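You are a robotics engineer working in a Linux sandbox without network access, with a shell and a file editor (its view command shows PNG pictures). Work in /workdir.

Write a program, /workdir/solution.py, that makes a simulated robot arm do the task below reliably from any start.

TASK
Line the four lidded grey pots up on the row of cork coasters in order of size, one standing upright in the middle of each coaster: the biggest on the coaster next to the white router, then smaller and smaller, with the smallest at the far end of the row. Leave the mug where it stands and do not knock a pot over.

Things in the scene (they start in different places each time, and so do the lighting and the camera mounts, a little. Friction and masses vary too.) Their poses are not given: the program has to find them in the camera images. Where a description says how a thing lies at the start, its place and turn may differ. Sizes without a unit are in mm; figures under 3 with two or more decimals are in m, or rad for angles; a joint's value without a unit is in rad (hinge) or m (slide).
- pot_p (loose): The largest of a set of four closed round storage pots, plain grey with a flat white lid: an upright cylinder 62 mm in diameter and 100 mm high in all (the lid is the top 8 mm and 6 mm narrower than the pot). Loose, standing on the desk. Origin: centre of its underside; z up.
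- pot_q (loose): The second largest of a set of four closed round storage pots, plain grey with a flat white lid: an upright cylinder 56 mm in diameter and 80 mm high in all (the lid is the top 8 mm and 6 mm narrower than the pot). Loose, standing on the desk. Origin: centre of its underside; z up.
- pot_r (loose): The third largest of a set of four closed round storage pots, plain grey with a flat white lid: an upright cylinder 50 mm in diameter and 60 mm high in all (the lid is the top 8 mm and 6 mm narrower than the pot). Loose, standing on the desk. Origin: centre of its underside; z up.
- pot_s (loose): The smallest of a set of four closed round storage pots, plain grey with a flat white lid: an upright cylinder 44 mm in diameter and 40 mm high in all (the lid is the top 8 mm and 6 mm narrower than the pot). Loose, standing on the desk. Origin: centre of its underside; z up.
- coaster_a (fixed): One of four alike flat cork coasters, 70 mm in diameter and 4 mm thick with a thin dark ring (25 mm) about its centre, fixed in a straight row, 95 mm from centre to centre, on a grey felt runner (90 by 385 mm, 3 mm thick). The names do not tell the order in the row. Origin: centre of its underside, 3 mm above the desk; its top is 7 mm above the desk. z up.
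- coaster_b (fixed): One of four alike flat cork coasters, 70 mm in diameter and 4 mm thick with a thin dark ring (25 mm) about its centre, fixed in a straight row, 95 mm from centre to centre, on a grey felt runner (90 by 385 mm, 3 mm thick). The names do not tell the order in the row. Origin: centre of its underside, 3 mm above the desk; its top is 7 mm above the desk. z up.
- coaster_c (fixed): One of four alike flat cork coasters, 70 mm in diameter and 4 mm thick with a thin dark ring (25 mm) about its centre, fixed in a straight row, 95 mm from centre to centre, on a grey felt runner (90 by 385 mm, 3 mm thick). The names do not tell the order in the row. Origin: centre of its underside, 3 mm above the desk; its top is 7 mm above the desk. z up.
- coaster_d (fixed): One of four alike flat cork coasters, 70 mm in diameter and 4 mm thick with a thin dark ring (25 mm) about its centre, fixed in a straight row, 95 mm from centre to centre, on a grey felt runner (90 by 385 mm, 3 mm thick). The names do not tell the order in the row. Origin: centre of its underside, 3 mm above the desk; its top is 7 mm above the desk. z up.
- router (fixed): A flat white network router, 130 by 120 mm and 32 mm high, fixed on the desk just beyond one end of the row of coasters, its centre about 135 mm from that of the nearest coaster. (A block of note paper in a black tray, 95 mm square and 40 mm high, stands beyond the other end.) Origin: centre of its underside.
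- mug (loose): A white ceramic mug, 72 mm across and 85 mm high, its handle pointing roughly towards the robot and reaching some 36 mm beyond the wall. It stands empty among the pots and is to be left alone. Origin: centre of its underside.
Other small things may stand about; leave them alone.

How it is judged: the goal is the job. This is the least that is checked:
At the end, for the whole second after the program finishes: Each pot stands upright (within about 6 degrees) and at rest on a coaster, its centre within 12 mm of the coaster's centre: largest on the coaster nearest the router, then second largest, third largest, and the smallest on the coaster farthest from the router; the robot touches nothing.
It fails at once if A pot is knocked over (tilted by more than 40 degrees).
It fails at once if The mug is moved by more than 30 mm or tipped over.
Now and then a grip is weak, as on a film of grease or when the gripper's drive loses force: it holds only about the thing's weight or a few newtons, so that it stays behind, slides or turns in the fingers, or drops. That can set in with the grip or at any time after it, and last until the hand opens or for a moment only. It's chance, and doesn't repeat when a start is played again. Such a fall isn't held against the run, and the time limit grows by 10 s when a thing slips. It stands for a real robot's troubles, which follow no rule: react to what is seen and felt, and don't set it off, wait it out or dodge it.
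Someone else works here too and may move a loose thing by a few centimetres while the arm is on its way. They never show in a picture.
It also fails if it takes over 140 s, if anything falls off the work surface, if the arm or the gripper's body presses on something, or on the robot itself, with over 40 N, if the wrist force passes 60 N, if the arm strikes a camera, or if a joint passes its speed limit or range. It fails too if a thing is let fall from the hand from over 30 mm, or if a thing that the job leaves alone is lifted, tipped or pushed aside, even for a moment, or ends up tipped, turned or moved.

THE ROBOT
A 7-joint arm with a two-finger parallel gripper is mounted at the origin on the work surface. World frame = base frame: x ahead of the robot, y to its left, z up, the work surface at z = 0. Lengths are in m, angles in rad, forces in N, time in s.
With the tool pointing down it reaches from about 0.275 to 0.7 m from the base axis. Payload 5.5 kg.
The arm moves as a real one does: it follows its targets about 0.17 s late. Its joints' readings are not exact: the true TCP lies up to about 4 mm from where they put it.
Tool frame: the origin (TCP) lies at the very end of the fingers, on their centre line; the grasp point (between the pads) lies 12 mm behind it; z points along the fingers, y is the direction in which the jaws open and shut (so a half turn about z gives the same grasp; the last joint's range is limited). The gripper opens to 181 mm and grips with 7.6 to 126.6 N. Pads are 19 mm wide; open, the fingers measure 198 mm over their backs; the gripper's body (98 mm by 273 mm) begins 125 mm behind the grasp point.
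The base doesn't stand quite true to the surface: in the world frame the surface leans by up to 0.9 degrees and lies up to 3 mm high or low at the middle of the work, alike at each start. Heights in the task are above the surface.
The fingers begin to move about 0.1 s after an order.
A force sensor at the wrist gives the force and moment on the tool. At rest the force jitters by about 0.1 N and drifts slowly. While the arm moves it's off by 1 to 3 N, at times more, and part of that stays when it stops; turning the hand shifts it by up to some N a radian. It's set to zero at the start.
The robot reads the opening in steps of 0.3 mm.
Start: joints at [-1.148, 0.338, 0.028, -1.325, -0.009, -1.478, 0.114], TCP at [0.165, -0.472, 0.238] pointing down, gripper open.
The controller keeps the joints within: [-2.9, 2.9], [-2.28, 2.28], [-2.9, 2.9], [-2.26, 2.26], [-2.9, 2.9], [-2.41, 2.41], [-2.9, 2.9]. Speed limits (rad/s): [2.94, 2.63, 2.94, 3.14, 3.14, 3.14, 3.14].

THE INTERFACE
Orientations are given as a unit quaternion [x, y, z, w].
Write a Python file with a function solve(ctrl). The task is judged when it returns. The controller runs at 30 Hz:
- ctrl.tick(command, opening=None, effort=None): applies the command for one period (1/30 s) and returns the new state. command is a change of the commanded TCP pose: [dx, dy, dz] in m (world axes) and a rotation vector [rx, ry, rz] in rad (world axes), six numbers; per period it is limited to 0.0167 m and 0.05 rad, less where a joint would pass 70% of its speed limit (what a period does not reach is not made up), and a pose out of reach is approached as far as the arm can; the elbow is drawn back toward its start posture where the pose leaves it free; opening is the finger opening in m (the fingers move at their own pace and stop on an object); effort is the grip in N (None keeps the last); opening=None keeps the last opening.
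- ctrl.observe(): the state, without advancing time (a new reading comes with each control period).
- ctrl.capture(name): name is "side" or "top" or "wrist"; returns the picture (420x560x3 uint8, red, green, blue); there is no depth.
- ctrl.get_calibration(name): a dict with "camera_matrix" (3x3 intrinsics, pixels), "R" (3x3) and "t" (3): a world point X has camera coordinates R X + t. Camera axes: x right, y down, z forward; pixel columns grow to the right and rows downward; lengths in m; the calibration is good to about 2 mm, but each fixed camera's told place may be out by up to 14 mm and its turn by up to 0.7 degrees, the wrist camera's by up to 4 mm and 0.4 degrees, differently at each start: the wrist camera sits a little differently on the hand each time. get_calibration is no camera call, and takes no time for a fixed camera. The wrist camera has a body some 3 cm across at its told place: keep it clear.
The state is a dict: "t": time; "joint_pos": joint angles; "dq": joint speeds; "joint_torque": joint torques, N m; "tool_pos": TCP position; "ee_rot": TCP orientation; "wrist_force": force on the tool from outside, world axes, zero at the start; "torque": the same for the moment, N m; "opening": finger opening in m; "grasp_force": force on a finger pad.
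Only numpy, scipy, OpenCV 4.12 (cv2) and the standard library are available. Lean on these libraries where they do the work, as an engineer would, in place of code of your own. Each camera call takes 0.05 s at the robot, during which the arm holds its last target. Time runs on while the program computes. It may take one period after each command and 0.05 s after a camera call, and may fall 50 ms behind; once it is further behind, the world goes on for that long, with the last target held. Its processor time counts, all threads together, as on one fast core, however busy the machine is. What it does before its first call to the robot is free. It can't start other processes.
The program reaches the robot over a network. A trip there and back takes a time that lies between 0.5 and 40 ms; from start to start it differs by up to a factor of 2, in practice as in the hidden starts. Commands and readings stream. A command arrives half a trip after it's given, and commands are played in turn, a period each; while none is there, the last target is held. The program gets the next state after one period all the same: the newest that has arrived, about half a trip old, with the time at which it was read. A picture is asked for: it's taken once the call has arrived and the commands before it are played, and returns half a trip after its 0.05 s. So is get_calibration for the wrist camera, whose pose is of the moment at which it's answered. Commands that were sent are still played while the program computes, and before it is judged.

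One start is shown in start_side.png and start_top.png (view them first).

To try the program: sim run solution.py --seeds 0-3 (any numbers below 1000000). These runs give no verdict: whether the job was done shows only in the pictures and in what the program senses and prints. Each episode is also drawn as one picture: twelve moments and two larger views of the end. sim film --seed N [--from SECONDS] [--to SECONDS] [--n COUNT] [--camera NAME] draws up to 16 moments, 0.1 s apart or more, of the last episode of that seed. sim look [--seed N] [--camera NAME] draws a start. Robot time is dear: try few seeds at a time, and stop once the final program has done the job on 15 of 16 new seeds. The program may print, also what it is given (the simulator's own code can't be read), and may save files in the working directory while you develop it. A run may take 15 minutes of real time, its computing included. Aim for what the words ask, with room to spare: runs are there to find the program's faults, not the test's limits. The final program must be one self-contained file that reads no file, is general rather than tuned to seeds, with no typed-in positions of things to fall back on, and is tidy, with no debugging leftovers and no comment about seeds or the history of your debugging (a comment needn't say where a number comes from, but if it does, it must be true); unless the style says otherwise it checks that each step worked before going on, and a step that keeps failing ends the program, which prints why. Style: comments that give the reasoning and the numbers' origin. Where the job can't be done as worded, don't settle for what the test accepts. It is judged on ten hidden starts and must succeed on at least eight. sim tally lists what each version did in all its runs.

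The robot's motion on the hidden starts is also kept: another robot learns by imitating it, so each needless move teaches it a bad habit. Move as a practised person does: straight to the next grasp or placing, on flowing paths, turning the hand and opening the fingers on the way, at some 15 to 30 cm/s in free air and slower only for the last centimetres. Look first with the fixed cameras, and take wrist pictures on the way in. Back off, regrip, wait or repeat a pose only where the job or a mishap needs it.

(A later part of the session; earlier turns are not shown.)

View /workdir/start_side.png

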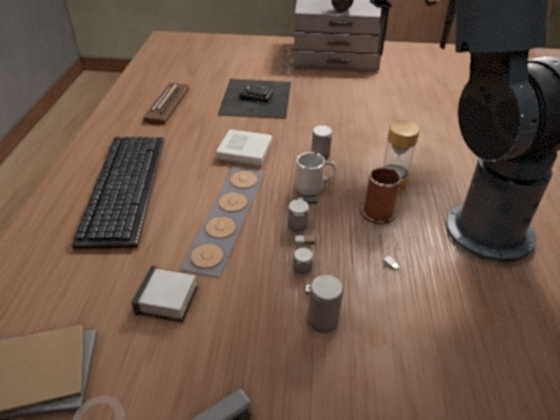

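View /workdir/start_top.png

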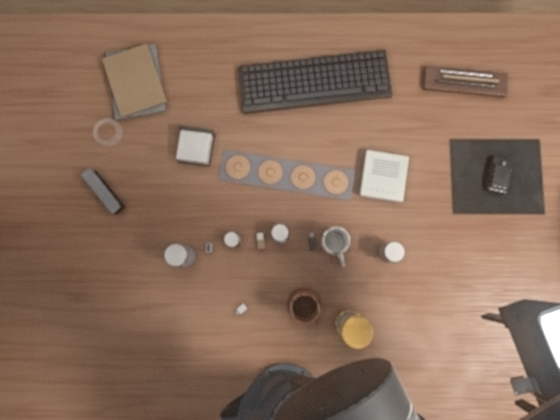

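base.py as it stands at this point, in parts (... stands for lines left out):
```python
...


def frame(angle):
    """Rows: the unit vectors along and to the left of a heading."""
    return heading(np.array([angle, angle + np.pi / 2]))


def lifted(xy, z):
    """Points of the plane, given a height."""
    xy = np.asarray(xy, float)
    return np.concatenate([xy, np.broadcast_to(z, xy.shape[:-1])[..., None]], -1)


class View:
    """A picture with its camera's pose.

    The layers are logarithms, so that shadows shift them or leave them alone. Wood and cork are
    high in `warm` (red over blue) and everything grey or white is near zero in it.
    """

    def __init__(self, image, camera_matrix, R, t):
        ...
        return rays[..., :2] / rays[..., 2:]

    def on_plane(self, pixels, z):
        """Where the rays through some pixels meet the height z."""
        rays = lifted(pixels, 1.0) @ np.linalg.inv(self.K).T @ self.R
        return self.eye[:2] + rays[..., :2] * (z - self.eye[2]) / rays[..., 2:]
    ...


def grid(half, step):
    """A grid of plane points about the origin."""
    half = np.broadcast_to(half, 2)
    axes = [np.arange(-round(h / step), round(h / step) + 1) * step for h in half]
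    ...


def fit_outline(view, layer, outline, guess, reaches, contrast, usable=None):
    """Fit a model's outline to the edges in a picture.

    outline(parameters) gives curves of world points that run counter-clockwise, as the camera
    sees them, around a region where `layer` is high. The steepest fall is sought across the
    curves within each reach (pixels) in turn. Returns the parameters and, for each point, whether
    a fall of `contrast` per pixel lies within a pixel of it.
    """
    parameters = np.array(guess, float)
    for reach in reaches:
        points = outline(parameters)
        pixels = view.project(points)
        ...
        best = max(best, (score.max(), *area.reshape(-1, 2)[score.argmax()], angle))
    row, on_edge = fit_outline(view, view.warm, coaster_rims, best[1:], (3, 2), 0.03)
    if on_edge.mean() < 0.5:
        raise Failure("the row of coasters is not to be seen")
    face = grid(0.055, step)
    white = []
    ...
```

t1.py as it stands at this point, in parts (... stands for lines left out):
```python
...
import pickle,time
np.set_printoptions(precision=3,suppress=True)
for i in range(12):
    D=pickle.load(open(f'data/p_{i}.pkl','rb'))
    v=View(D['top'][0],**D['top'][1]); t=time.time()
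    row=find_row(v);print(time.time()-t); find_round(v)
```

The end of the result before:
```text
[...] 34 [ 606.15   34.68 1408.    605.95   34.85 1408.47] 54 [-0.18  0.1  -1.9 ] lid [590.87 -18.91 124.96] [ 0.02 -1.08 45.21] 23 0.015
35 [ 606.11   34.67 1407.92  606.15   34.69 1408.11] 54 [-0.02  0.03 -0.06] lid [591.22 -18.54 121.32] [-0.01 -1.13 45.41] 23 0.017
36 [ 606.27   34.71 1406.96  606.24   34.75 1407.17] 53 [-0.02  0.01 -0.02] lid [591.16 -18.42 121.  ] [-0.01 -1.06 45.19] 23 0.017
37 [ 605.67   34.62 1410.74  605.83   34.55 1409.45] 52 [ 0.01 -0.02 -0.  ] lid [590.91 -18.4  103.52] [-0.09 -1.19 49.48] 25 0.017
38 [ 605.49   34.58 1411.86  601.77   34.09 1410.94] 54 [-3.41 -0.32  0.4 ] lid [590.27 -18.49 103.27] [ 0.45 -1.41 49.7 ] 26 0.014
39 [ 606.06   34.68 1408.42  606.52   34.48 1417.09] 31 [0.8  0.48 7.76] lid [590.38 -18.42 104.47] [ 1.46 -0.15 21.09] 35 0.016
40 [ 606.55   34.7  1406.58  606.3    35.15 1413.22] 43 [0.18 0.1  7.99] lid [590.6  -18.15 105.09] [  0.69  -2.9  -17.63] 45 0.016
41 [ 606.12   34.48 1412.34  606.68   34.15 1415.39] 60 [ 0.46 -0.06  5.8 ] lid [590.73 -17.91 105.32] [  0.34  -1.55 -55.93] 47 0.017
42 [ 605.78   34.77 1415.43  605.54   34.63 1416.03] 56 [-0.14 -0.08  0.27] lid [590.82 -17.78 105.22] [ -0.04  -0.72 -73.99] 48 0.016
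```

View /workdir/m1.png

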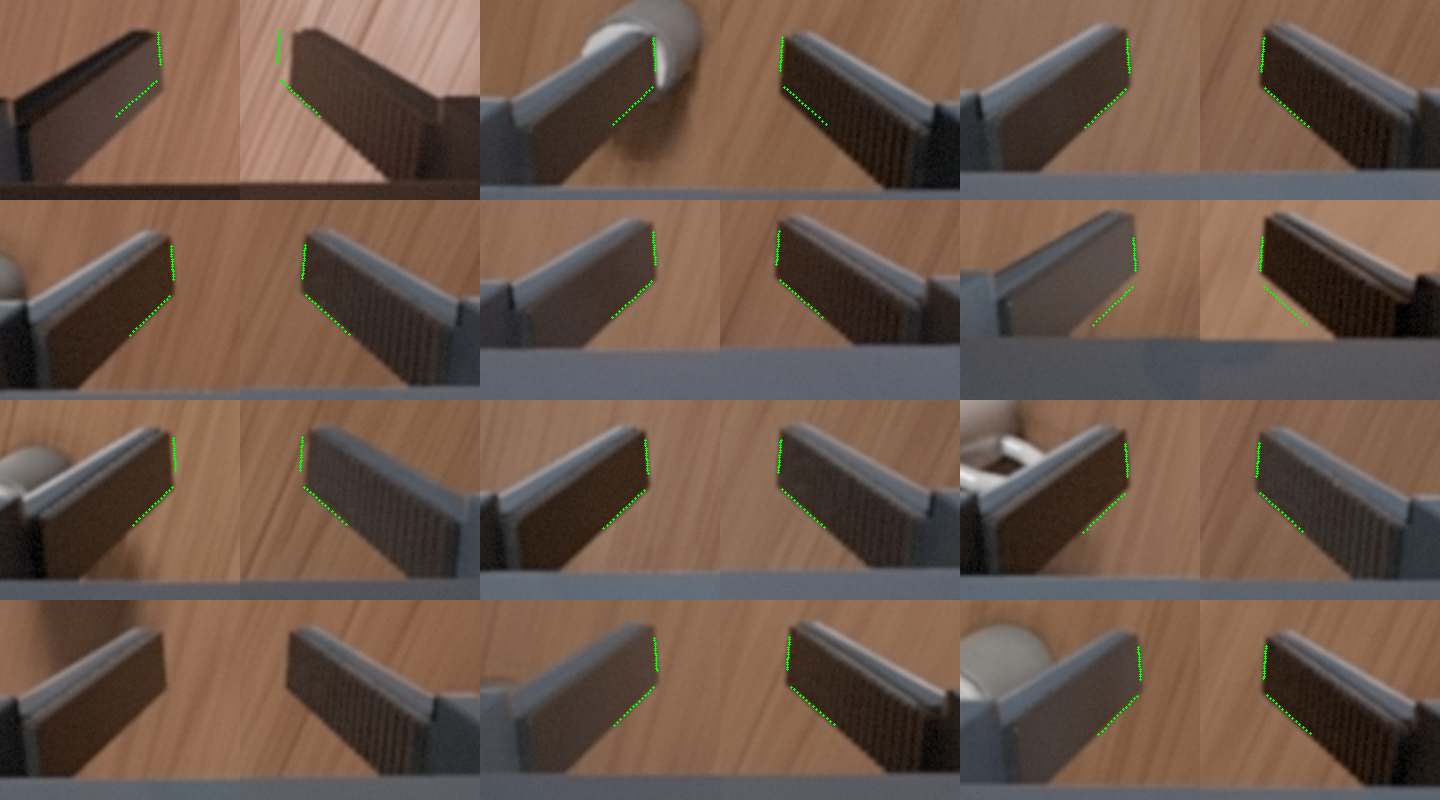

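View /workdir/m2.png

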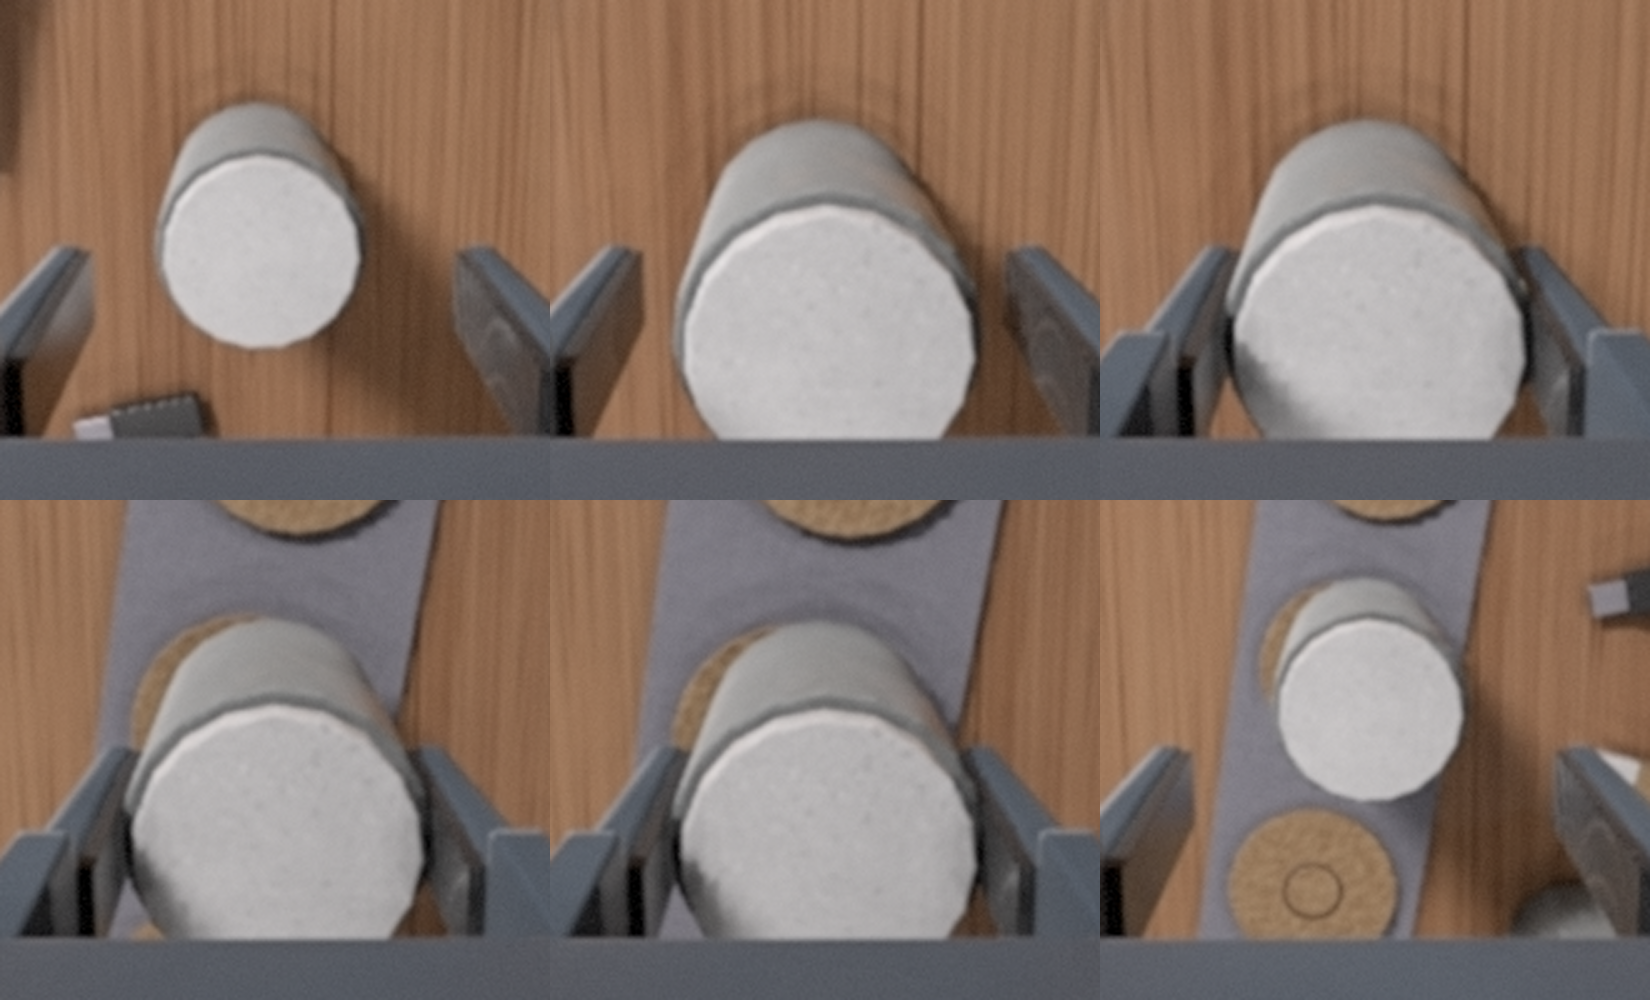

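```bash
cd /workdir; cat > solution.py <<'E'
"""Line four pots up on a row of coasters, the biggest next to the router.

The top camera surveys the desk once. Its pose is only known to a centimetre or two, so the wrist
camera, calibrated on the fingertips, measures each pot and the row again on the way in. The hand
points straight down; a pose is (x, y, z, yaw) of the TCP, yaw being the heading of the tool's
x axis. Units are m, rad, N and s.
"""
import itertools
from collections import Counter, deque
from dataclasses import dataclass, replace
from functools import cache

import cv2
import numpy as np
from scipy import ndimage, spatial
from scipy.spatial.transform import Rotation

cv2.setNumThreads(1)  # processor time is charged for all threads together

# From the task description.
POTS = [("largest pot", 0.031, 0.100), ("second pot", 0.028, 0.080),  # name, radius, height
        ("third pot", 0.025, 0.060), ("smallest pot", 0.022, 0.040)]
LID_INSET, LID_HEIGHT = 0.003, 0.008
MUG_RADIUS, MUG_HEIGHT, MUG_HANDLE = 0.036, 0.085, 0.036
COASTER_RADIUS, COASTER_TOP = 0.035, 0.007
COASTER_STEPS = 0.095 * (np.arange(4) - 1.5)  # along the row, from its middle
RUNNER_HALF = np.array([0.1925, 0.045])
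BLOCK_STEP = COASTER_STEPS[-1] + 0.135  # from the row's middle to the router or the note block
BLOCK_HALF, BLOCK_HEIGHT = 0.065, 0.040  # covers either of them
REACH = (0.275, 0.70)
PERIOD, CAMERA_CALL = 1 / 30, 0.05

# Choices.
GRIP = 30.0           # over ten times the largest pot's weight, measured at 2.3 N
GRASP_DEPTH = 0.026   # fingertips below the lid's top: 18 mm of pad on the wall, above the centre of mass
FINGER_GAP = 0.012    # each side of a pot: the arm strays up to 6 mm sideways when it reverses
HEADROOM = 0.022      # over things passed; rounding a corner of the path uses about half of it
SIDE_ROOM = 0.020     # things nearer than this to the hand's way are passed over, not beside
LOW_THING = 0.015     # height allowed for things the size of an eraser
ENTRY = 0.050         # fingertips above a lid where the descent begins, the lid in full view
CRUISE, VERTICAL, GENTLE, CREEP = 0.26, 0.17, 0.11, 0.03  # m/s
TURN_RATE = 1.1       # rad/s; the controller allows 1.5
MAX_TWIST = 2.5       # of the hand against the arm's heading; the last joint ends at 2.9
TOUCH, BUMP = 3.0, 12.0  # N; the sensor is off by up to 3 N in fast moves, far less when creeping
MOVED = 0.006         # a lid this far from where it was expected is not gripped without a new approach
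CENTRED = 0.006       # half of what the task tolerates
SLID = 0.006          # lid heights read from the wrist camera repeat to about 1 mm
TRIES = 5             # per pot


class Mishap(Exception):
    """A step went wrong and can be tried again."""


class Failure(Exception):
    """The job cannot be finished."""


# ---------------------------------------------------------------------------------- geometry

def heading(angle):
    return np.stack([np.cos(angle), np.sin(angle)], -1)


def frame(angle):
    """Rows: the unit vectors along and to the left of a heading."""
    return heading(np.array([angle, angle + np.pi / 2]))


def lifted(xy, z):
    """Points of the plane, given a height."""
    xy = np.asarray(xy, float)
    return np.concatenate([xy, np.broadcast_to(z, xy.shape[:-1])[..., None]], -1)


def grid(half, step):
    """A grid of plane points about the origin."""
    axes = [np.arange(-round(h / step), round(h / step) + 1) * step for h in np.broadcast_to(half, 2)]
    return np.stack(np.meshgrid(*axes, indexing="ij"), -1)


def distance(a, b):
    """Distance in plan view."""
    return np.linalg.norm(np.asarray(a)[..., :2] - np.asarray(b)[..., :2], axis=-1)


def box(*ranges):
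    return np.array(list(itertools.product(*ranges)))


CIRCLE = heading(np.linspace(0, 2 * np.pi, 48, endpoint=False))


@dataclass(eq=False)
class Thing:
    """An upright pot or the mug."""
    name: str
    radius: float
    height: float
    lidded: bool
    xy: np.ndarray
    base: float = 0.0
    measured: bool = False  # by the wrist camera, as against surveyed from above

    @property
    def top(self):
        return self.base + self.height

    @property
    def top_radius(self):
        return self.radius - LID_INSET * self.lidded

    @property
    def opening(self):
        return 2 * (self.radius + FINGER_GAP)

    def hull(self):
        return np.vstack([lifted(self.xy + self.radius * CIRCLE, z) for z in (self.base, self.top)])


def coaster_centres(row):
    """A row is its middle (x, y) and its heading away from the router."""
    return row[:2] + COASTER_STEPS[:, None] * heading(row[2])


def coaster_rims(row):
    return lifted(coaster_centres(row)[:, None] + COASTER_RADIUS * CIRCLE, COASTER_TOP)


# ------------------------------------------------------------------------------------ vision

def read(layer, pixels, border=cv2.BORDER_REPLICATE):
    return cv2.remap(layer, pixels.astype(np.float32), None, cv2.INTER_LINEAR, borderMode=border)


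class View:
    """A picture with its camera's pose.

    The layers are logarithms, so an edge is as strong in shadow as in light. Wood and cork are
    high in `warm` (red over blue); everything grey or white is near zero in it.
    """

    def __init__(self, image, camera_matrix, R, t):
        self.K, self.R, self.t = np.asarray(camera_matrix), np.asarray(R), np.asarray(t)
        self.eye = -self.R.T @ self.t
        smooth = cv2.GaussianBlur(image.astype(np.float32), (0, 0), 0.7)
        self.red, self.green, self.blue = cv2.split(cv2.log(smooth + 4))
        self.warm = self.red - self.blue
        self.clear = np.full(image.shape[:2], 255, np.uint8)

    def project(self, points):
        rays = (points @ self.R.T + self.t) @ self.K.T
        return rays[..., :2] / rays[..., 2:]

    def on_plane(self, pixels, z):
        """Where the rays through some pixels meet the height z."""
        rays = lifted(pixels, 1.0) @ np.linalg.inv(self.K).T @ self.R
        return self.eye[:2] + rays[..., :2] * (z - self.eye[2]) / rays[..., 2:]

    def sample(self, layer, points):
        return read(layer, self.project(points))

    def hide(self, points, margin=3):
        """Mark what lies behind the convex hull of some points, and a margin of pixels, as unseen."""
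        outline = cv2.convexHull(np.round(self.project(points)).astype(np.int32))
        cv2.fillConvexPoly(self.clear, outline, 0)
        cv2.polylines(self.clear, [outline], True, 0, 2 * margin)

    def shows(self, points):
        pixels = self.project(points)
        return read(self.clear, np.atleast_2d(pixels).reshape(-1, *pixels.shape[-2:]),
                    cv2.BORDER_CONSTANT).reshape(pixels.shape[:-1]) == 255


def fit_outline(view, layer, outline, guess, spread, reaches, contrast):
    """Fit a model's outline to the edges in a picture.

    outline(parameters) gives curves of points that run counter-clockwise, seen from the camera,
    around a region where `layer` is high. The steepest fall across them, if over `contrast` per
    pixel, is sought within each reach (pixels) in turn. `spread` is the guess's uncertainty, which
    holds what the picture leaves open. The reweighted Gauss-Newton steps are spelt out because a
    general solver would not fit several outlines into one camera call's time.
    Returns the parameters, how many points are in view and how many of those lie on an edge.
    """
    guess, spread = np.array(guess, float), np.array(spread, float)
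    change = np.zeros_like(guess)  # in units of the spread
    for reach in reaches:
        points = outline(guess + change * spread)
        pixels = view.project(points)
        along = np.gradient(pixels, axis=-2).reshape(-1, 2)
        outward = along[:, ::-1] * [-1, 1] / np.linalg.norm(along, axis=1, keepdims=True)
        steps = np.arange(-reach, reach + 0.1, 0.25)
        rays = pixels.reshape(-1, 1, 2) + steps[:, None] * outward[:, None]
        fall = read(layer, rays - outward[:, None] / 2) - read(layer, rays + outward[:, None] / 2)
        fall = ndimage.gaussian_filter1d(fall, 2, axis=1)
        shown = view.shows(points).ravel()
        found = shown & (fall.max(1) > contrast)
        nudged = [view.project(outline(guess + (change + 1e-3 * unit) * spread)) for unit in np.eye(len(guess))]
        slopes = np.column_stack([((p - pixels).reshape(-1, 2) * outward).sum(1) / 1e-3 for p in nudged])[found]
        wanted = steps[fall.argmax(1)][found] + slopes @ change
        for scale in np.geomspace(reach, max(0.5, reach / 8), 6):
            weighted = slopes.T / (1 + ((slopes @ change - wanted) / scale) ** 2)
            change = np.linalg.solve(weighted @ slopes + np.eye(len(guess)), weighted @ wanted)
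    return guess + change * spread, shown.sum(), np.sum(np.abs(slopes @ change - wanted) < 1.2)


def cylinder_outline(view, xy, radius, bottom, top):
    """An upright cylinder is outlined by its lower rim towards the camera, its upper rim beyond."""
    return lifted(xy + radius * CIRCLE, np.where(CIRCLE @ (xy - view.eye[:2]) > 0, top, bottom))


def find_top(view, thing, span, leeway=0.07):
    """Seek a pot's lid or the mug's rim within `span` of where it is expected.

    Returns its centre at the expected height and its apparent size over the expected size, or
    None. Pots next in size differ by 12 % or more, so `leeway` tells them apart.
    """
    step, radius = 0.002, thing.top_radius
    area = lifted(thing.xy + grid(span + radius, step), thing.top)
    shown = view.shows(area)
    if not shown.any():
        return None
    slope = np.stack(np.gradient(view.sample(view.blue, area)), -1)
    slope *= shown[..., None] / (np.linalg.norm(slope, axis=-1, keepdims=True) + 0.1)
    ring = grid(radius + 0.004, step)
    ring *= np.exp(-((distance(ring, [0, 0]) - radius) / 0.003) ** 2)[..., None]
    votes = sum(cv2.filter2D(slope[..., k], -1, -ring[..., k], borderType=cv2.BORDER_CONSTANT) for k in (0, 1))
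    votes[distance(area, thing.xy) > span] = -np.inf
    for _ in range(2):
        xy = area.reshape(-1, 3)[votes.argmax(), :2]
        votes[distance(area, xy) < radius] = -np.inf
        rim = cylinder_outline(view, xy, 0, thing.top - LID_HEIGHT / 2 * thing.lidded, thing.top)[:, 2]
        fit, in_view, on_edge = fit_outline(view, view.blue, lambda p: lifted(p[:2] + p[2] * CIRCLE, rim),
                                            [*xy, radius], [0.01] * 3, (6, 3, 2), 0.03)
        face = lifted(fit[:2] + np.array([0.3, 0.7])[:, None, None] * radius * CIRCLE, thing.top)
        grey = np.median(view.sample(view.warm, face)) < 0.2
        pixel = np.linalg.norm(view.eye - face[0, 0]) / view.K[0, 0]
        if grey and on_edge >= max(18, 0.6 * in_view) and abs(fit[2] - radius) < leeway * radius + pixel / 2:
            return fit[:2], fit[2] / radius
    return None


def find_row(view):
    """Find the cork discs on grey felt, and which end has the router."""
    step = 0.006
    area = grid([0.3, 0.5], step) + [np.mean(REACH), 0]
    warm = view.sample(view.warm, lifted(area, COASTER_TOP))
    patch = grid(0.2, step)
    best = (-np.inf,)
    for angle in np.radians(np.arange(0, 180, 4)):
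        local = patch @ frame(angle).T
        cork = np.hypot(np.abs(np.abs(local[..., 0]) - COASTER_STEPS[2:, None, None]).min(0),
                        local[..., 1]) < COASTER_RADIUS
        felt = np.all(np.abs(local) < RUNNER_HALF, -1) & ~cork
        score = cv2.filter2D(warm, -1, cork / cork.sum() - felt / felt.sum())
        best = max(best, (score.max(), *area.reshape(-1, 2)[score.argmax()], angle))
    row, in_view, on_edge = fit_outline(view, view.warm, coaster_rims, best[1:], (0.01, 0.01, 0.05), (3, 2), 0.02)
    if on_edge < in_view / 2:
        raise Failure("the row of coasters is not to be seen")
    # The router fills a 110 mm square with white; the note block, in its black tray, cannot.
    white = []
    for end in (-BLOCK_STEP, BLOCK_STEP):
        face = lifted(row[:2] + (grid(0.055, step) + [end, 0]) @ frame(row[2]), BLOCK_HEIGHT)
        light = view.sample(view.blue, face)
        grey = view.sample(view.warm, face) < np.median(warm) / 2
        white.append(np.mean(grey & (light > np.percentile(light, 80) - 0.4)))
    return row + [0, 0, np.pi * (white[1] > white[0])]


def find_pots_and_mug(view):
    """Find the round grey things: the pots have even lids, the mug is dark inside its rim."""
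    nominal = 0.07  # halfway between the lids' heights
    depth = cv2.distanceTransform((view.warm < 0.55 * np.median(view.warm)).astype(np.uint8), cv2.DIST_L2, 5)
    peaks = (depth == ndimage.maximum_filter(depth, 11)) & (depth > 4)
    labels, count = ndimage.label(ndimage.binary_dilation(peaks, iterations=2))
    lids, mugs = [], []
    for v, u in ndimage.center_of_mass(peaks, labels, range(1, count + 1)):
        xy = view.on_plane([u, v], nominal)
        radius = depth[round(v), round(u)] * (view.eye[2] - nominal) / view.K[0, 0]
        if not (0.017 < radius < 0.043 and REACH[0] - 0.05 < np.hypot(*xy) < REACH[1] + 0.05):
            continue
        fit, _, on_edge = fit_outline(view, view.blue, lambda p: lifted(p[:2] + p[2] * CIRCLE, nominal),
                                      [*xy, radius], [0.003] * 3, (2, 2), 0.04)
        rings = np.array([0.3, 0.6, 0.87, 1.3])[:, None, None] * fit[2] * CIRCLE
        middle, _, rim, around = np.median(view.sample(view.blue, lifted(fit[:2] + rings, nominal)), axis=1)
        pixel = view.project(lifted(fit[:2], nominal))
        if radius > 0.034 and rim > middle + 0.1:
            mugs.append((on_edge, pixel))
        elif radius < 0.036 and middle > around + 0.25 and on_edge > 0.55 * len(CIRCLE):
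            lids.append((on_edge, (radius + fit[2]) / 2, pixel))
    if len(lids) < len(POTS) or not mugs:
        raise Failure(f"the top camera shows {len(lids)} pots and {len(mugs)} mugs")
    roundest = sorted(lids, key=lambda lid: -lid[0])[:len(POTS)]
    pots = [Thing(name, radius, height, True, view.on_plane(pixel, height))
            for (name, radius, height), (_, _, pixel) in zip(POTS, sorted(roundest, key=lambda lid: -lid[1]))]
    rim = max(mugs, key=lambda mug: mug[0])[1]
    return pots, Thing("mug", MUG_RADIUS, MUG_HEIGHT, False, view.on_plane(rim, MUG_HEIGHT))


def find_clutter(view):
    """Discs (x, y, radius, height) that cover whatever is in view and not coloured like the desk.

    One camera gives no heights: small things count as low, and larger ones as the tallest that
    stands firmly, 2.5 times its width, up to 0.18 m.
    """
    wood, yellow = np.median(view.warm), view.green - view.blue
    coloured = (view.warm > wood + 0.28) | (yellow > np.median(yellow) + 0.22)
    discs = [np.empty((0, 4))]
    for mask in (view.warm < 0.55 * wood, ndimage.binary_opening(coloured, iterations=2)):
        labels, _ = ndimage.label(mask & (view.clear > 0))
        for label, (rows, columns) in enumerate(ndimage.find_objects(labels), 1):
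            if 0 in (rows.start, columns.start) or rows.stop == mask.shape[0] or columns.stop == mask.shape[1]:
                continue  # the room or the arm itself
            pixels = np.argwhere(labels[rows, columns] == label)[:, ::-1] + [columns.start, rows.start]
            width, length = sorted(cv2.minAreaRect(view.on_plane(pixels, 0).astype(np.float32))[1])
            if len(pixels) >= 6:
                height = LOW_THING if width < 0.03 or length < 0.05 else min(2.5 * width, 0.18)
                cells = np.unique(np.round(view.on_plane(pixels, height / 2) / 0.01), axis=0) * 0.01
                discs.append(lifted(lifted(cells, 0.006), height))
    return np.vstack(discs)


class Scene:
    """Where everything is, as well as is known so far."""

    def __init__(self, top):
        self.row = find_row(top)
        self.row_measured = False
        self.pots, self.mug = find_pots_and_mug(top)
        self.loose = [*self.pots, self.mug]
        for known in [thing.hull() for thing in self.loose] + [lifted(self.along_row(
                grid([BLOCK_STEP + BLOCK_HALF, BLOCK_HALF], 0.005)).reshape(-1, 2), 0.02)]:
            top.hide(known)
        blocks = self.along_row(np.vstack([grid(0.05, 0.025).reshape(-1, 2) + [end, 0]
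                                           for end in (-BLOCK_STEP, BLOCK_STEP)]))
        self.fixed = np.vstack([find_clutter(top), lifted(lifted(blocks, BLOCK_HALF - 0.05), BLOCK_HEIGHT)])
        self.fixed = self.fixed[distance(self.fixed, [0, 0]) < REACH[1] + 0.05]

    def along_row(self, local):
        return self.row[:2] + local @ frame(self.row[2])

    def coaster(self, pot):
        return coaster_centres(self.row)[self.pots.index(pot)]

    def in_place(self, pot):
        return distance(pot.xy, self.coaster(pot)) < CENTRED

    def stand(self, pot, xy):
        """Note a pot's place, and with it whether it is up on the row."""
        pot.xy = np.array(xy[:2])
        pot.base = COASTER_TOP * (distance(coaster_centres(self.row), xy).min() < COASTER_RADIUS)

    def obstacles(self, pots):
        """Discs (x, y, radius, height) for these pots and all that stays put."""
        mug = self.mug
        # The handle points roughly towards the robot.
        handle = mug.xy - mug.xy / np.linalg.norm(mug.xy) * (mug.radius + MUG_HANDLE / 4)
        return np.vstack([self.fixed, [*handle, MUG_HANDLE, mug.top]]
                         + [[*thing.xy, thing.radius, thing.top] for thing in (*pots, mug)])

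    def refresh(self, view, target, span=0.06, held=False):
        """Measure what a wrist picture shows. Returns whether it shows the target standing."""
        offsets, found = [], False
        for thing in self.loose:
            if thing is target and held:
                continue
            if thing is not target and view.shows(lifted(thing.xy + thing.radius * CIRCLE, thing.top)).mean() < 0.5:
                continue
            if sighting := find_top(view, thing, span if thing is target else 0.05):
                if any(other is not thing and other.measured and distance(other.xy, sighting[0]) < 0.03
                       for other in self.loose):
                    continue
                if not thing.measured:
                    offsets.append(sighting[0] - thing.xy)
                self.stand(thing, sighting[0])
                thing.measured, found = True, found or thing is target
        if offsets and not self.row_measured:
            self.shift_survey(np.median(offsets, axis=0))
        for thing in self.loose:
            view.hide(thing.hull())
        reaches = (5, 3, 2) if self.row_measured else (30, 12, 4, 2)
        spread = (0.001, 0.001, 0.003) if self.row_measured else (0.02, 0.02, 0.005)
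        row, in_view, on_edge = fit_outline(view, view.warm, coaster_rims, self.row, spread, reaches, 0.025)
        if on_edge >= max(30, 0.6 * in_view):
            self.shift_survey(row[:2] - self.row[:2])
            self.row, self.row_measured = row, True
        return found

    def shift_survey(self, offset):
        """The top camera's error is much the same for everything it surveyed."""
        self.row[:2] += offset
        self.fixed[:, :2] += offset
        for thing in self.loose:
            if not thing.measured:
                thing.xy = thing.xy + offset


# ---------------------------------------------------------------------------------- planning

def hand_parts(opening, load=None):
    """Boxes about the tool axis: half sizes in x and y, rounding, underside above the TCP."""
    parts = [(0.010, opening / 2 + 0.009, 0, 0),
             (0.018, opening / 2 + 0.040, 0, 0.070),  # finger roots, judged from wrist pictures
             (0.049, 0.137, 0, 0.137)]
    if load:
        parts.append((0, 0, load.radius, GRASP_DEPTH - load.height))
    return np.array(parts)


def gaps(poses, parts, discs):
    """Gaps in plan view [pose, part, disc], and the TCP heights that clear each [part, disc]."""
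    discs = discs[distance(poses[:, None], discs).min(0) < 0.2 + discs[:, 2]]
    offset = discs[:, :2] - poses[:, None, :2]
    local = np.abs(offset @ frame(poses[:, 3]).transpose(1, 2, 0))
    beyond = np.maximum(local[:, None] - parts[:, None, :2], 0)
    return np.hypot(beyond[..., 0], beyond[..., 1]) - parts[:, 2:3] - discs[:, 2], discs[:, 3] - parts[:, 3:]


def hand_yaws(xy, z, parts, discs):
    """The yaws that the wrist allows at a place, each with a cost for want of room (as rad of turning)."""
    yaws = np.radians(np.arange(-240, 241, 5))
    yaws = yaws[np.abs(yaws - np.arctan2(xy[1], xy[0])) < MAX_TWIST]
    gap, clear_at = gaps(np.column_stack([np.tile([*xy, z], (len(yaws), 1)), yaws]), parts, discs)
    room = np.where(clear_at > z - 0.008, gap, np.inf).min((1, 2), initial=np.inf)
    return yaws, (np.maximum(0.03 - room, 0) / 0.01) ** 2


def route(start, goal, parts, discs, floor=0.0):
    """Corners of the lowest way from above `start` to above `goal` that is straight in plan view.

    It runs like a string pulled taut over the heights that the things beneath call for.
    """
    share = np.linspace(0, 1, 3 + int(distance(start, goal) / 0.01 + abs(goal[3] - start[3]) / 0.1))
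    poses = start + share[:, None] * (goal - start)
    gap, clear_at = gaps(poses, parts, discs)
    needed = np.where(gap < SIDE_ROOM, clear_at + HEADROOM, floor).max((1, 2), initial=floor)
    poses[:, 2] = np.maximum(poses[:, 2], ndimage.maximum_filter1d(needed, 3))
    hull = spatial.ConvexHull(np.vstack([np.column_stack([share, poses[:, 2]]), [[0, -1], [1, -1]]]))
    return poses[np.sort(hull.vertices)[:-2]]


def grasp_height(pot):
    return pot.top - GRASP_DEPTH


def carry_floor(pot):
    """The lowest TCP height for carrying. Low is best: a pot that slips has least far to fall."""
    return pot.height - GRASP_DEPTH + LOW_THING + HEADROOM


def choose_yaws(scene, pot, discs, yaw_now):
    """Yaws for taking a pot and for setting it down: roomy, with little turning. And their cost."""
    take, tight_take = hand_yaws(pot.xy, grasp_height(pot), hand_parts(pot.opening), discs)
    put, tight_put = hand_yaws(scene.coaster(pot), COASTER_TOP + pot.height - GRASP_DEPTH,
                               hand_parts(pot.opening, pot), discs)
    cost = (tight_take + np.abs(take - yaw_now))[:, None] + 0.9 * np.abs(take[:, None] - put) + tight_put
    i, j = np.unravel_index(cost.argmin(), cost.shape)
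    return take[i], put[j], cost[i, j]


def next_pot(scene, waiting, pose):
    """The first pot of the order with the least travel, lifting, turning and tight spots."""
    @cache
    def move_cost(pot, done):
        others = [replace(p, xy=scene.coaster(p), base=COASTER_TOP) if p in done else p
                  for p in scene.pots if p is not pot]
        discs = scene.obstacles(others)
        take, put, cost = choose_yaws(scene, pot, discs, pose[3])
        way = route(np.array([*pot.xy, 0, take]), np.array([*scene.coaster(pot), 0, put]),
                    hand_parts(2 * pot.radius, pot), discs, carry_floor(pot))
        # In m of travel. Height counts for more than its way up and down, for fear of a drop.
        return 0.1 * cost + 4 * way[:, 2].max()

    def order_cost(order):
        starts = [pose] + [scene.coaster(pot) for pot in order]
        return sum(distance(starts[k], pot.xy) + move_cost(pot, frozenset(order[:k])) for k, pot in enumerate(order))

    return min(itertools.permutations(waiting), key=order_cost)[0]


# --------------------------------------------------------------------------------------- arm

def pad_edges(opening):
    """Tool-frame points on the edges of both pads that the wrist camera sees against the desk."""
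    run = np.linspace(0, 1, 14)
    tip = np.column_stack([0.005 - 0.010 * run, 0 * run, 0 * run])
    side = np.column_stack([0 * run - 0.009, 0 * run, -0.004 - 0.030 * run])
    pad = np.array([tip, side]) + [0, opening / 2, 0]
    return np.concatenate([pad * [1, -1, 1], pad[:, ::-1]])


class Arm:
    """Smooth motion, and wrist pictures with their poses.

    A lead point runs along straight legs and the command is its moving average. That rounds
    corners and changes of speed, and lets the legs be replaced at any moment without a jolt.
    """
    WINDOW = np.hanning(14)[1:-1] / np.hanning(14).sum()

    def __init__(self, ctrl):
        self.ctrl = ctrl
        self.states = deque([ctrl.observe()], maxlen=12)
        self.command = self.pose
        self.trail = deque([self.command] * len(self.WINDOW), maxlen=len(self.WINDOW))
        self.path = deque()
        self.opening = self.state["opening"]
        self.calibrate_camera()

    @property
    def state(self):
        return self.states[-1]

    @property
    def pose(self):
        position = self.state["tool_pos"]
        x_axis = Rotation.from_quat(self.state["ee_rot"]).apply([1, 0, 0])
        twist = np.angle(complex(*x_axis[:2]) / complex(*position[:2]))
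        return np.array([*position, np.arctan2(position[1], position[0]) + twist])

    @property
    def lead(self):
        return self.trail[-1]

    def calibrate_camera(self):
        """Correct the wrist camera's told place by where it sees the pads."""
        told = self.ctrl.get_calibration("wrist")
        self.K = told["camera_matrix"]
        self.mount_R = told["R"] @ Rotation.from_quat(self.state["ee_rot"]).as_matrix()
        self.mount_t = told["R"] @ self.state["tool_pos"] + told["t"]
        view = View(self.ctrl.capture("wrist"), self.K, self.mount_R, self.mount_t)
        edges = pad_edges(self.state["opening"])
        shift, in_view, on_edge = fit_outline(view, view.red, lambda p: edges + p, [0] * 3, [0.004] * 3,
                                              (12, 6, 2), 0.05)
        if on_edge > 0.7 * in_view:  # otherwise the told place, good to 4 mm, has to do
            self.mount_t = self.mount_t + self.mount_R @ shift

    def look(self):
        """A wrist picture, the hand's own parts hidden, and the TCP's position at its moment."""
        image = self.ctrl.capture("wrist")
        self.states.append(self.ctrl.observe())
        before, after = self.states[-2], self.state
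        # The picture dates from the start of the camera call.
        share = max(0, 1 - CAMERA_CALL / max(after["t"] - before["t"], CAMERA_CALL))
        position = (1 - share) * before["tool_pos"] + share * after["tool_pos"]
        turn = Rotation.from_quat([before["ee_rot"], after["ee_rot"]]).mean([1 - share, share])
        R = self.mount_R @ turn.as_matrix().T
        view = View(image, self.K, R, self.mount_t - R @ position)
        half = before["opening"] / 2
        # As the hand appears in the pictures: the body's lower edge, then each finger.
        view.hide(position + turn.apply(box([-0.1, 0.023], [-0.137, 0.137], [-0.137])))
        for side in (-1, 1):
            view.hide(position + turn.apply(box([-0.01, 0.01], [side * half, side * (half + 0.009)], [0, -0.137])), 1)
        return view, position

    def in_sight(self, thing):
        """Whether a thing's top is in the wrist camera's field, which spans 14 degrees outward,
        25 back over the fingers and 33 to the sides."""
        pose = self.pose
        x, y = frame(pose[3]) @ (thing.xy - pose[:2])
        eye = -self.mount_R.T @ self.mount_t
        depth, room = pose[2] - eye[2] - thing.top, thing.radius + 0.015
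        return -0.46 * depth + room < x - eye[0] < 0.25 * depth - room and abs(y) < 0.65 * depth - room

    def plan(self, legs):
        """Replace the way ahead of the lead point by legs (pose, speed)."""
        poses, times = [self.lead], [0.0]
        for pose, speed in legs:
            change = pose - poses[-1]
            times.append(times[-1] + max(np.linalg.norm(change[:3]) / speed, abs(change[3]) / TURN_RATE))
            poses.append(pose)
        ticks = np.arange(1, np.ceil(times[-1] / PERIOD) + 1) * PERIOD
        self.path = deque(np.column_stack([np.interp(ticks, times, axis) for axis in np.transpose(poses)]))

    def step(self):
        self.trail.append(self.path.popleft() if self.path else self.lead)
        command = self.WINDOW @ np.array(self.trail)
        change, self.command = command - self.command, command
        self.states.append(self.ctrl.tick([*change[:3], 0, 0, change[3]], self.opening, GRIP))

    def halt(self):
        """Stop short: the command, which is ahead of the arm, is drawn back to where the arm is."""
        self.path.clear()
        back = self.pose - self.command
        ticks = int(max(np.linalg.norm(back[:3]) / 0.015, abs(back[3]) / 0.045)) + 1  # the limits per period
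        for pose in self.command + np.linspace(0, 1, ticks + 1)[1:, None] * back:
            self.trail.extend([pose] * len(self.WINDOW))
            self.step()

    def arrived(self, within=0.002):
        return not self.path and np.linalg.norm(self.pose[:3] - self.lead[:3]) < within

    def follow(self, until=lambda: False):
        """Go on until a condition holds (True) or the way has ended (False)."""
        at_start, idle = self.state["wrist_force"], 0
        while not until():
            if self.arrived() or idle > 40:
                return False
            self.step()
            idle += not self.path
            if np.linalg.norm(self.state["wrist_force"] - at_start) > BUMP and not until():
                self.halt()
                raise Mishap("the hand bumped into something")
        return True

    def wait(self, until, seconds):
        for _ in range(round(seconds / PERIOD)):
            if until():
                return True
            self.step()
        return until()


# --------------------------------------------------------------------------------------- job

def at_height(pose, z):
    return np.array([pose[0], pose[1], z, pose[3]])


class Job:
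    def __init__(self, ctrl):
        self.ctrl = ctrl
        self.arm = Arm(ctrl)
        self.scene = Scene(self.fixed_view("top"))

    def fixed_view(self, name):
        told = self.ctrl.get_calibration(name)
        return View(self.ctrl.capture(name), told["camera_matrix"], told["R"], told["t"])

    def others(self, pot):
        return self.scene.obstacles([other for other in self.scene.pots if other is not pot])

    def run(self):
        scene, tries = self.scene, Counter()
        waiting = list(scene.pots)
        while waiting:
            pot = next_pot(scene, waiting, self.arm.pose)
            while not (pot.measured and scene.in_place(pot)):
                tries[pot] += 1
                if tries[pot] > TRIES:
                    raise Failure(f"the {pot.name} is not on its coaster after {TRIES} tries")
                try:
                    self.move(pot)
                except Mishap as mishap:
                    print(f"{self.arm.state['t']:.1f} s, {pot.name}: {mishap}")
            waiting = [p for p in scene.pots if not (p.measured and scene.in_place(p))]
            if not waiting:
                self.rise()
                waiting = self.strays()

    def move(self, pot):
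        """One try at bringing a pot to its coaster."""
        self.approach(pot)
        if self.scene.in_place(pot):
            return
        self.descend(pot)
        lid = self.grip(pot)
        try:
            self.carry(pot, lid)
        except Mishap:
            if not self.holds(pot):
                self.search(pot)
            raise

    def approach(self, pot):
        """Head for the air above a pot, until the wrist camera has found it."""
        arm, scene = self.arm, self.scene
        if pot.measured and distance(arm.lead, pot.xy) < MOVED and arm.lead[2] < pot.top:
            return  # the fingers are still astride it
        yaw = choose_yaws(scene, pot, self.others(pot), arm.lead[3])[0]
        way = route(arm.lead, np.array([*pot.xy, pot.top + ENTRY, yaw]),
                    hand_parts(pot.opening), scene.obstacles(scene.pots))
        arm.plan([(way[0], VERTICAL)] + [(pose, CRUISE) for pose in way[1:]])
        # The fingers keep their width until they are clear of the pot they have let go.
        arm.follow(lambda: arm.pose[2] > way[0, 2] - HEADROOM)
        arm.opening = pot.opening
        arm.follow(lambda: distance(arm.pose, pot.xy) < 0.11 and arm.in_sight(pot) or arm.arrived(0.02))
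        if scene.refresh(arm.look()[0], pot):
            return
        arm.follow()
        if not scene.refresh(arm.look()[0], pot):
            self.search(pot)
            raise Mishap("it was not where it was expected")

    def descend(self, pot):
        """Bring the open fingers down around a pot, with a last look just above its lid."""
        arm, scene = self.arm, self.scene
        astride = arm.lead[2] < pot.top
        yaw = arm.lead[3] if astride else choose_yaws(scene, pot, self.others(pot), arm.lead[3])[0]
        goal = np.array([*pot.xy, grasp_height(pot), yaw])
        if not astride:
            way = route(arm.lead, at_height(goal, min(arm.lead[2], pot.top + ENTRY)),
                        hand_parts(pot.opening), scene.obstacles(scene.pots))
            arm.plan([(pose, CRUISE) for pose in way] + [(at_height(goal, pot.top), VERTICAL), (goal, GENTLE)])
            arm.follow(lambda: arm.pose[2] < pot.top + 0.035 and distance(arm.pose, goal) < 0.01)
            if not scene.refresh(arm.look()[0], pot) or distance(pot.xy, goal) > MOVED:
                arm.halt()
                raise Mishap("it has been moved")
            goal[:2] = pot.xy
        arm.plan([(np.array([*goal[:2], min(arm.lead[2], max(goal[2], arm.lead[2] - 0.004)), yaw]), VERTICAL),
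                  (goal, GENTLE)])
        arm.follow(lambda: arm.arrived(0.004))

    def lid_in_hand(self, view, position, pot, rise):
        """The lid's centre from the TCP, in world axes, sought about `rise` above it; or None."""
        expected = replace(pot, xy=position[:2], base=position[2] + rise - pot.height)
        sighting = find_top(view, expected, 0.02, leeway=0.15)
        if sighting is None:
            return None
        # A lid that looks smaller is that much farther along the same ray.
        return view.eye + (lifted(sighting[0], expected.top) - view.eye) / sighting[1] - position

    def grip(self, pot):
        """Close on a pot. Returns the height of its lid above the TCP, as the camera has it."""
        arm = self.arm
        lid = self.lid_in_hand(*arm.look(), pot, GRASP_DEPTH)
        if lid is None or np.hypot(*lid[:2]) > MOVED + 0.002:
            pot.measured = False
            raise Mishap("it is not between the fingers")
        arm.opening = 0.0
        arm.wait(lambda: arm.state["grasp_force"] > GRIP / 2 or (
            arm.state["opening"] < 2 * pot.radius + 0.002 and arm.state["opening"] == arm.states[-4]["opening"]), 1.5)
        if abs(arm.state["opening"] - 2 * pot.radius) > 0.003:
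            width = arm.state["opening"]
            self.let_go(pot)
            raise Mishap(f"the fingers closed to {width * 1000:.0f} mm, which is not its width")
        return lid[2]

    def holds(self, pot):
        """Fingers that have slid up to the lid still hold the pot; any closer, and it is gone."""
        return self.arm.state["opening"] > 2 * pot.top_radius - 0.004

    def carry(self, pot, lid_height):
        """Take the gripped pot to its coaster and leave it there."""
        arm, scene = self.arm, self.scene
        start = arm.lead
        hang = start[2] - pot.base  # of the pot's underside below the TCP
        parts, floor = hand_parts(2 * pot.radius, pot), carry_floor(pot)
        yaws, tight = hand_yaws(scene.coaster(pot), COASTER_TOP + hang, hand_parts(pot.opening, pot), self.others(pot))
        yaw = yaws[np.argmin(tight + np.abs(yaws - start[3]))]
        offset, slide = np.zeros(2), 0.0

        def goal():
            return np.array([*(scene.coaster(pot) - offset), COASTER_TOP + hang + slide, yaw])

        def go(until):
            arm.follow(lambda: until() or not self.holds(pot))
            if not self.holds(pot):
                arm.halt()
                scene.stand(pot, arm.states[0]["tool_pos"])
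                raise Mishap("it slipped out of the fingers")

        def check():
            """Measure how the pot hangs, and the row, in one picture."""
            nonlocal offset, slide
            view, position = arm.look()
            lid = self.lid_in_hand(view, position, pot, GRASP_DEPTH - slide)
            if lid is not None:
                slide = lid_height - lid[2]
                # The jaws centre the pot across; only its offset along the pads remains.
                offset = lid[:2] @ heading(arm.pose[3]) * heading(yaw)
            pot.xy, pot.base = position[:2], position[2] - hang - slide
            scene.refresh(view, pot, held=True)

        def plan():
            if distance(arm.lead, goal()) > MOVED:
                way = route(arm.lead, goal(), parts, self.others(pot), floor + max(slide, 0))
                legs = [(way[0], VERTICAL)] + [(pose, CRUISE) for pose in way[1:]]
            else:
                legs = []
            if arm.lead is start:
                legs.insert(0, (at_height(start, start[2] + 0.015), GENTLE))
            arm.plan(legs + self.landing(legs[-1][0] if legs else arm.lead, goal()))

        try:
            plan()
            go(lambda: arm.pose[2] > start[2] + 0.012)
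            check()
            if slide > SLID:
                arm.halt()
                raise Mishap("it stayed behind in a weak grip")
            for near in (lambda: distance(arm.pose, goal()) < 0.10,
                         lambda: distance(arm.pose, goal()) < 0.025 and arm.pose[2] < goal()[2] + 0.05):
                go(near)
                check()
                plan()
            go(lambda: distance(arm.pose, goal()) < MOVED and arm.pose[2] < goal()[2] + 0.012)
        except Mishap:
            if self.holds(pot):
                self.put_back(pot, start, slide)
            raise
        self.touch_down(pot)
        if not scene.in_place(pot):
            raise Mishap(f"it stands {distance(pot.xy, scene.coaster(pot)) * 1000:.0f} mm off its coaster's centre")

    @staticmethod
    def landing(start, goal):
        """Legs down to a surface: creeping through the heights at which it may be met."""
        return [(at_height(goal, max(min(start[2] - 0.003, goal[2] + 0.03), goal[2] - 0.008)), VERTICAL),
                (at_height(goal, max(min(start[2] - 0.003, goal[2] + 0.011), goal[2] - 0.008)), GENTLE),
                (at_height(goal, goal[2] - 0.008), CREEP)]

    def touch_down(self, pot):
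        """Go on down until the pot's weight is taken, let go, and see where it stands."""
        arm = self.arm

        def touched():
            lift = [state["wrist_force"][2] for state in arm.states]
            return lift[-1] > np.median(lift) + TOUCH

        # In a weak grip the pot gives way unfelt; the landing's end then lies beyond the surface.
        arm.follow(touched)
        arm.halt()
        self.scene.stand(pot, arm.pose)
        self.let_go(pot)

    def let_go(self, pot):
        arm = self.arm
        arm.opening = pot.opening
        arm.wait(lambda: arm.state["opening"] > pot.opening - FINGER_GAP, 1.0)
        if not self.scene.refresh(arm.look()[0], pot):
            self.search(pot)

    def put_back(self, pot, start, slide):
        """Set the pot down where it was taken; opening the hand gives a fresh grip."""
        arm = self.arm
        goal = at_height(start, start[2] + slide)
        legs = []
        if distance(arm.lead, start) > 0.02:
            way = route(arm.lead, goal, hand_parts(2 * pot.radius, pot), self.others(pot), carry_floor(pot) + slide)
            legs = [(pose, VERTICAL) for pose in way]
        arm.plan(legs + self.landing(legs[-1][0] if legs else arm.lead, goal))
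        arm.follow(lambda: distance(arm.pose, goal) < MOVED and arm.pose[2] < goal[2] + 0.012)
        self.touch_down(pot)

    def rise(self, z=0.0):
        """Go straight up, to z at least, until the fingers are clear of what stands around."""
        arm = self.arm
        way = route(arm.lead, arm.lead, hand_parts(arm.state["opening"]), self.scene.obstacles(self.scene.pots), z)
        arm.plan([(at_height(arm.lead, way[:, 2].max() + 0.01), VERTICAL)])
        arm.follow(lambda: arm.arrived(0.005))

    def search(self, pot):
        """Find a pot that is not where it should be: from higher up, then with the fixed cameras."""
        self.rise(0.2)
        self.arm.opening = pot.opening
        pot.measured = False
        if self.scene.refresh(self.arm.look()[0], pot, span=0.15):
            return
        for name in ("side", "top"):
            view = self.fixed_view(name)
            for other in self.scene.loose:
                if other is not pot:
                    view.hide(lifted(other.xy + other.radius * CIRCLE, other.top))
            if sighting := find_top(view, pot, 0.2):
                self.scene.stand(pot, sighting[0])
                return
        raise Failure(f"the {pot.name} is not to be seen standing anywhere")

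    def strays(self):
        """Pots that the side camera shows to have left their coasters since they were set down."""
        view = self.fixed_view("side")
        offsets = {pot: sighting[0] - pot.xy for pot in self.scene.pots if (sighting := find_top(view, pot, 0.06))}
        if len(offsets) < 3:
            return []
        # What the pots have in common is the camera's own error.
        common = np.median(list(offsets.values()), axis=0)
        strays = [pot for pot in offsets if distance(offsets[pot], common) > 0.010]
        for pot in strays:
            self.scene.stand(pot, pot.xy + offsets[pot] - common)
            pot.measured = False
        return strays


def solve(ctrl):
    try:
        Job(ctrl).run()
    except (Failure, Mishap) as reason:
        print(f"Stopped: {reason}.")
    else:
        print("All four pots stand on their coasters.")
E
cat > t1.py <<'E'
from solution import *
import pickle,time
np.set_printoptions(precision=3,suppress=True)
ims=[]
for i in range(12):
    D=pickle.load(open(f'data/p_{i}.pkl','rb'))
    class C:
        def observe(s): return D['s']
        def capture(s,n): return D[n][0]
        def get_calibration(s,n): return D[n][1]
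    t=time.process_time(); j=Job(C()); t1=time.process_time(); sc=j.scene
    p=next_pot(sc,sc.pots,j.arm.pose); t2=time.process_time()
    c=D['wrist'][1]
    print(i,'%.2f %.2f'%(t1-t,t2-t1),p.name,sc.row,len(sc.fixed),j.arm.mount_R.T@(j.arm.mount_t-(c['R']@D['s']['tool_pos']+c['t']))*1e3)
    sv=j.fixed_view('side')
    print('    side',[None if (s:=find_top(sv,p,0.06)) is None else (np.round((s[0]-p.xy)*1e3).tolist(),round(float(s[1]),2)) for p in sc.loose])
    v=j.fixed_view('top'); im=cv2.resize(D['top'][0][...,::-1],None,fx=1.5,fy=1.5)
    print('    top',[None if (s:=find_top(v,p,0.06)) is None else (np.round((s[0]-p.xy)*1e3).tolist(),round(float(s[1]),2)) for p in sc.loose])
    px=lambda xy,z:tuple(np.round(v.project(lifted(xy,z))*1.5).astype(int))
    for d in sc.obstacles([]): cv2.circle(im,px(d[:2],d[3]/2),int(d[2]*540),(0,255,0) if d[3]<.02 else (255,0,0) if d[3]<.05 else (0,0,255),1)
    for k,p in enumerate(sc.pots): cv2.putText(im,str(k),px(p.xy,p.top),0,.5,(255,0,0),2); cv2.putText(im,str(k),px(sc.coaster(p),0),0,.5,(255,0,0),2)
    ims.append(im[150:600,100:740])
cv2.imwrite('m1.png',np.vstack([np.hstack(ims[i:i+3]) for i in (0,3,6,9)]))
E
python3 t1.py
```

View /workdir/m1.png

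```text
0 0.13 0.08 second pot [0.619 0.082 4.928] 353 [-1.277 -3.379 -1.772]
    side [([8.0, -10.0], 1.01), ([6.0, -17.0], 1.05), ([7.0, -18.0], 1.06), ([8.0, -12.0], 1.03), ([10.0, -7.0], 1.02)]
    top [([0.0, 0.0], 1.04), ([0.0, -0.0], 1.08), ([0.0, -0.0], 1.09), ([1.0, 0.0], 1.11), ([0.0, 0.0], 1.05)]
1 0.13 0.09 third pot [ 0.613 -0.07   1.405] 319 [-2.755  0.216 -1.184]
    side [([7.0, 27.0], 0.98), ([6.0, 21.0], 1.05), ([9.0, 28.0], 0.98), ([2.0, 18.0], 0.99), ([4.0, 24.0], 1.08)]
    top [None, ([0.0, 0.0], 1.11), ([-0.0, -0.0], 1.05), ([0.0, 0.0], 1.1), ([-0.0, -0.0], 1.08)]
Traceback (most recent call last):
  File "/workdir/t1.py", line 11, in <module>
    t=time.process_time(); j=Job(C()); t1=time.process_time(); sc=j.scene
                             ~~~^^^^^
  File "/workdir/solution.py", line 623, in __init__
    self.scene = Scene(self.fixed_view("top"))
                 ~~~~~^^^^^^^^^^^^^^^^^^^^^^^^
  File "/workdir/solution.py", line 329, in __init__
    self.pots, self.mug = find_pots_and_mug(top)
                          ~~~~~~~~~~~~~~~~~^^^^^
  File "/workdir/solution.py", line 292, in find_pots_and_mug
    raise Failure(f"the top camera shows {len(lids)} pots and {len(mugs)} mugs")
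solution.Failure: the top camera shows 3 pots and 1 mugs
```

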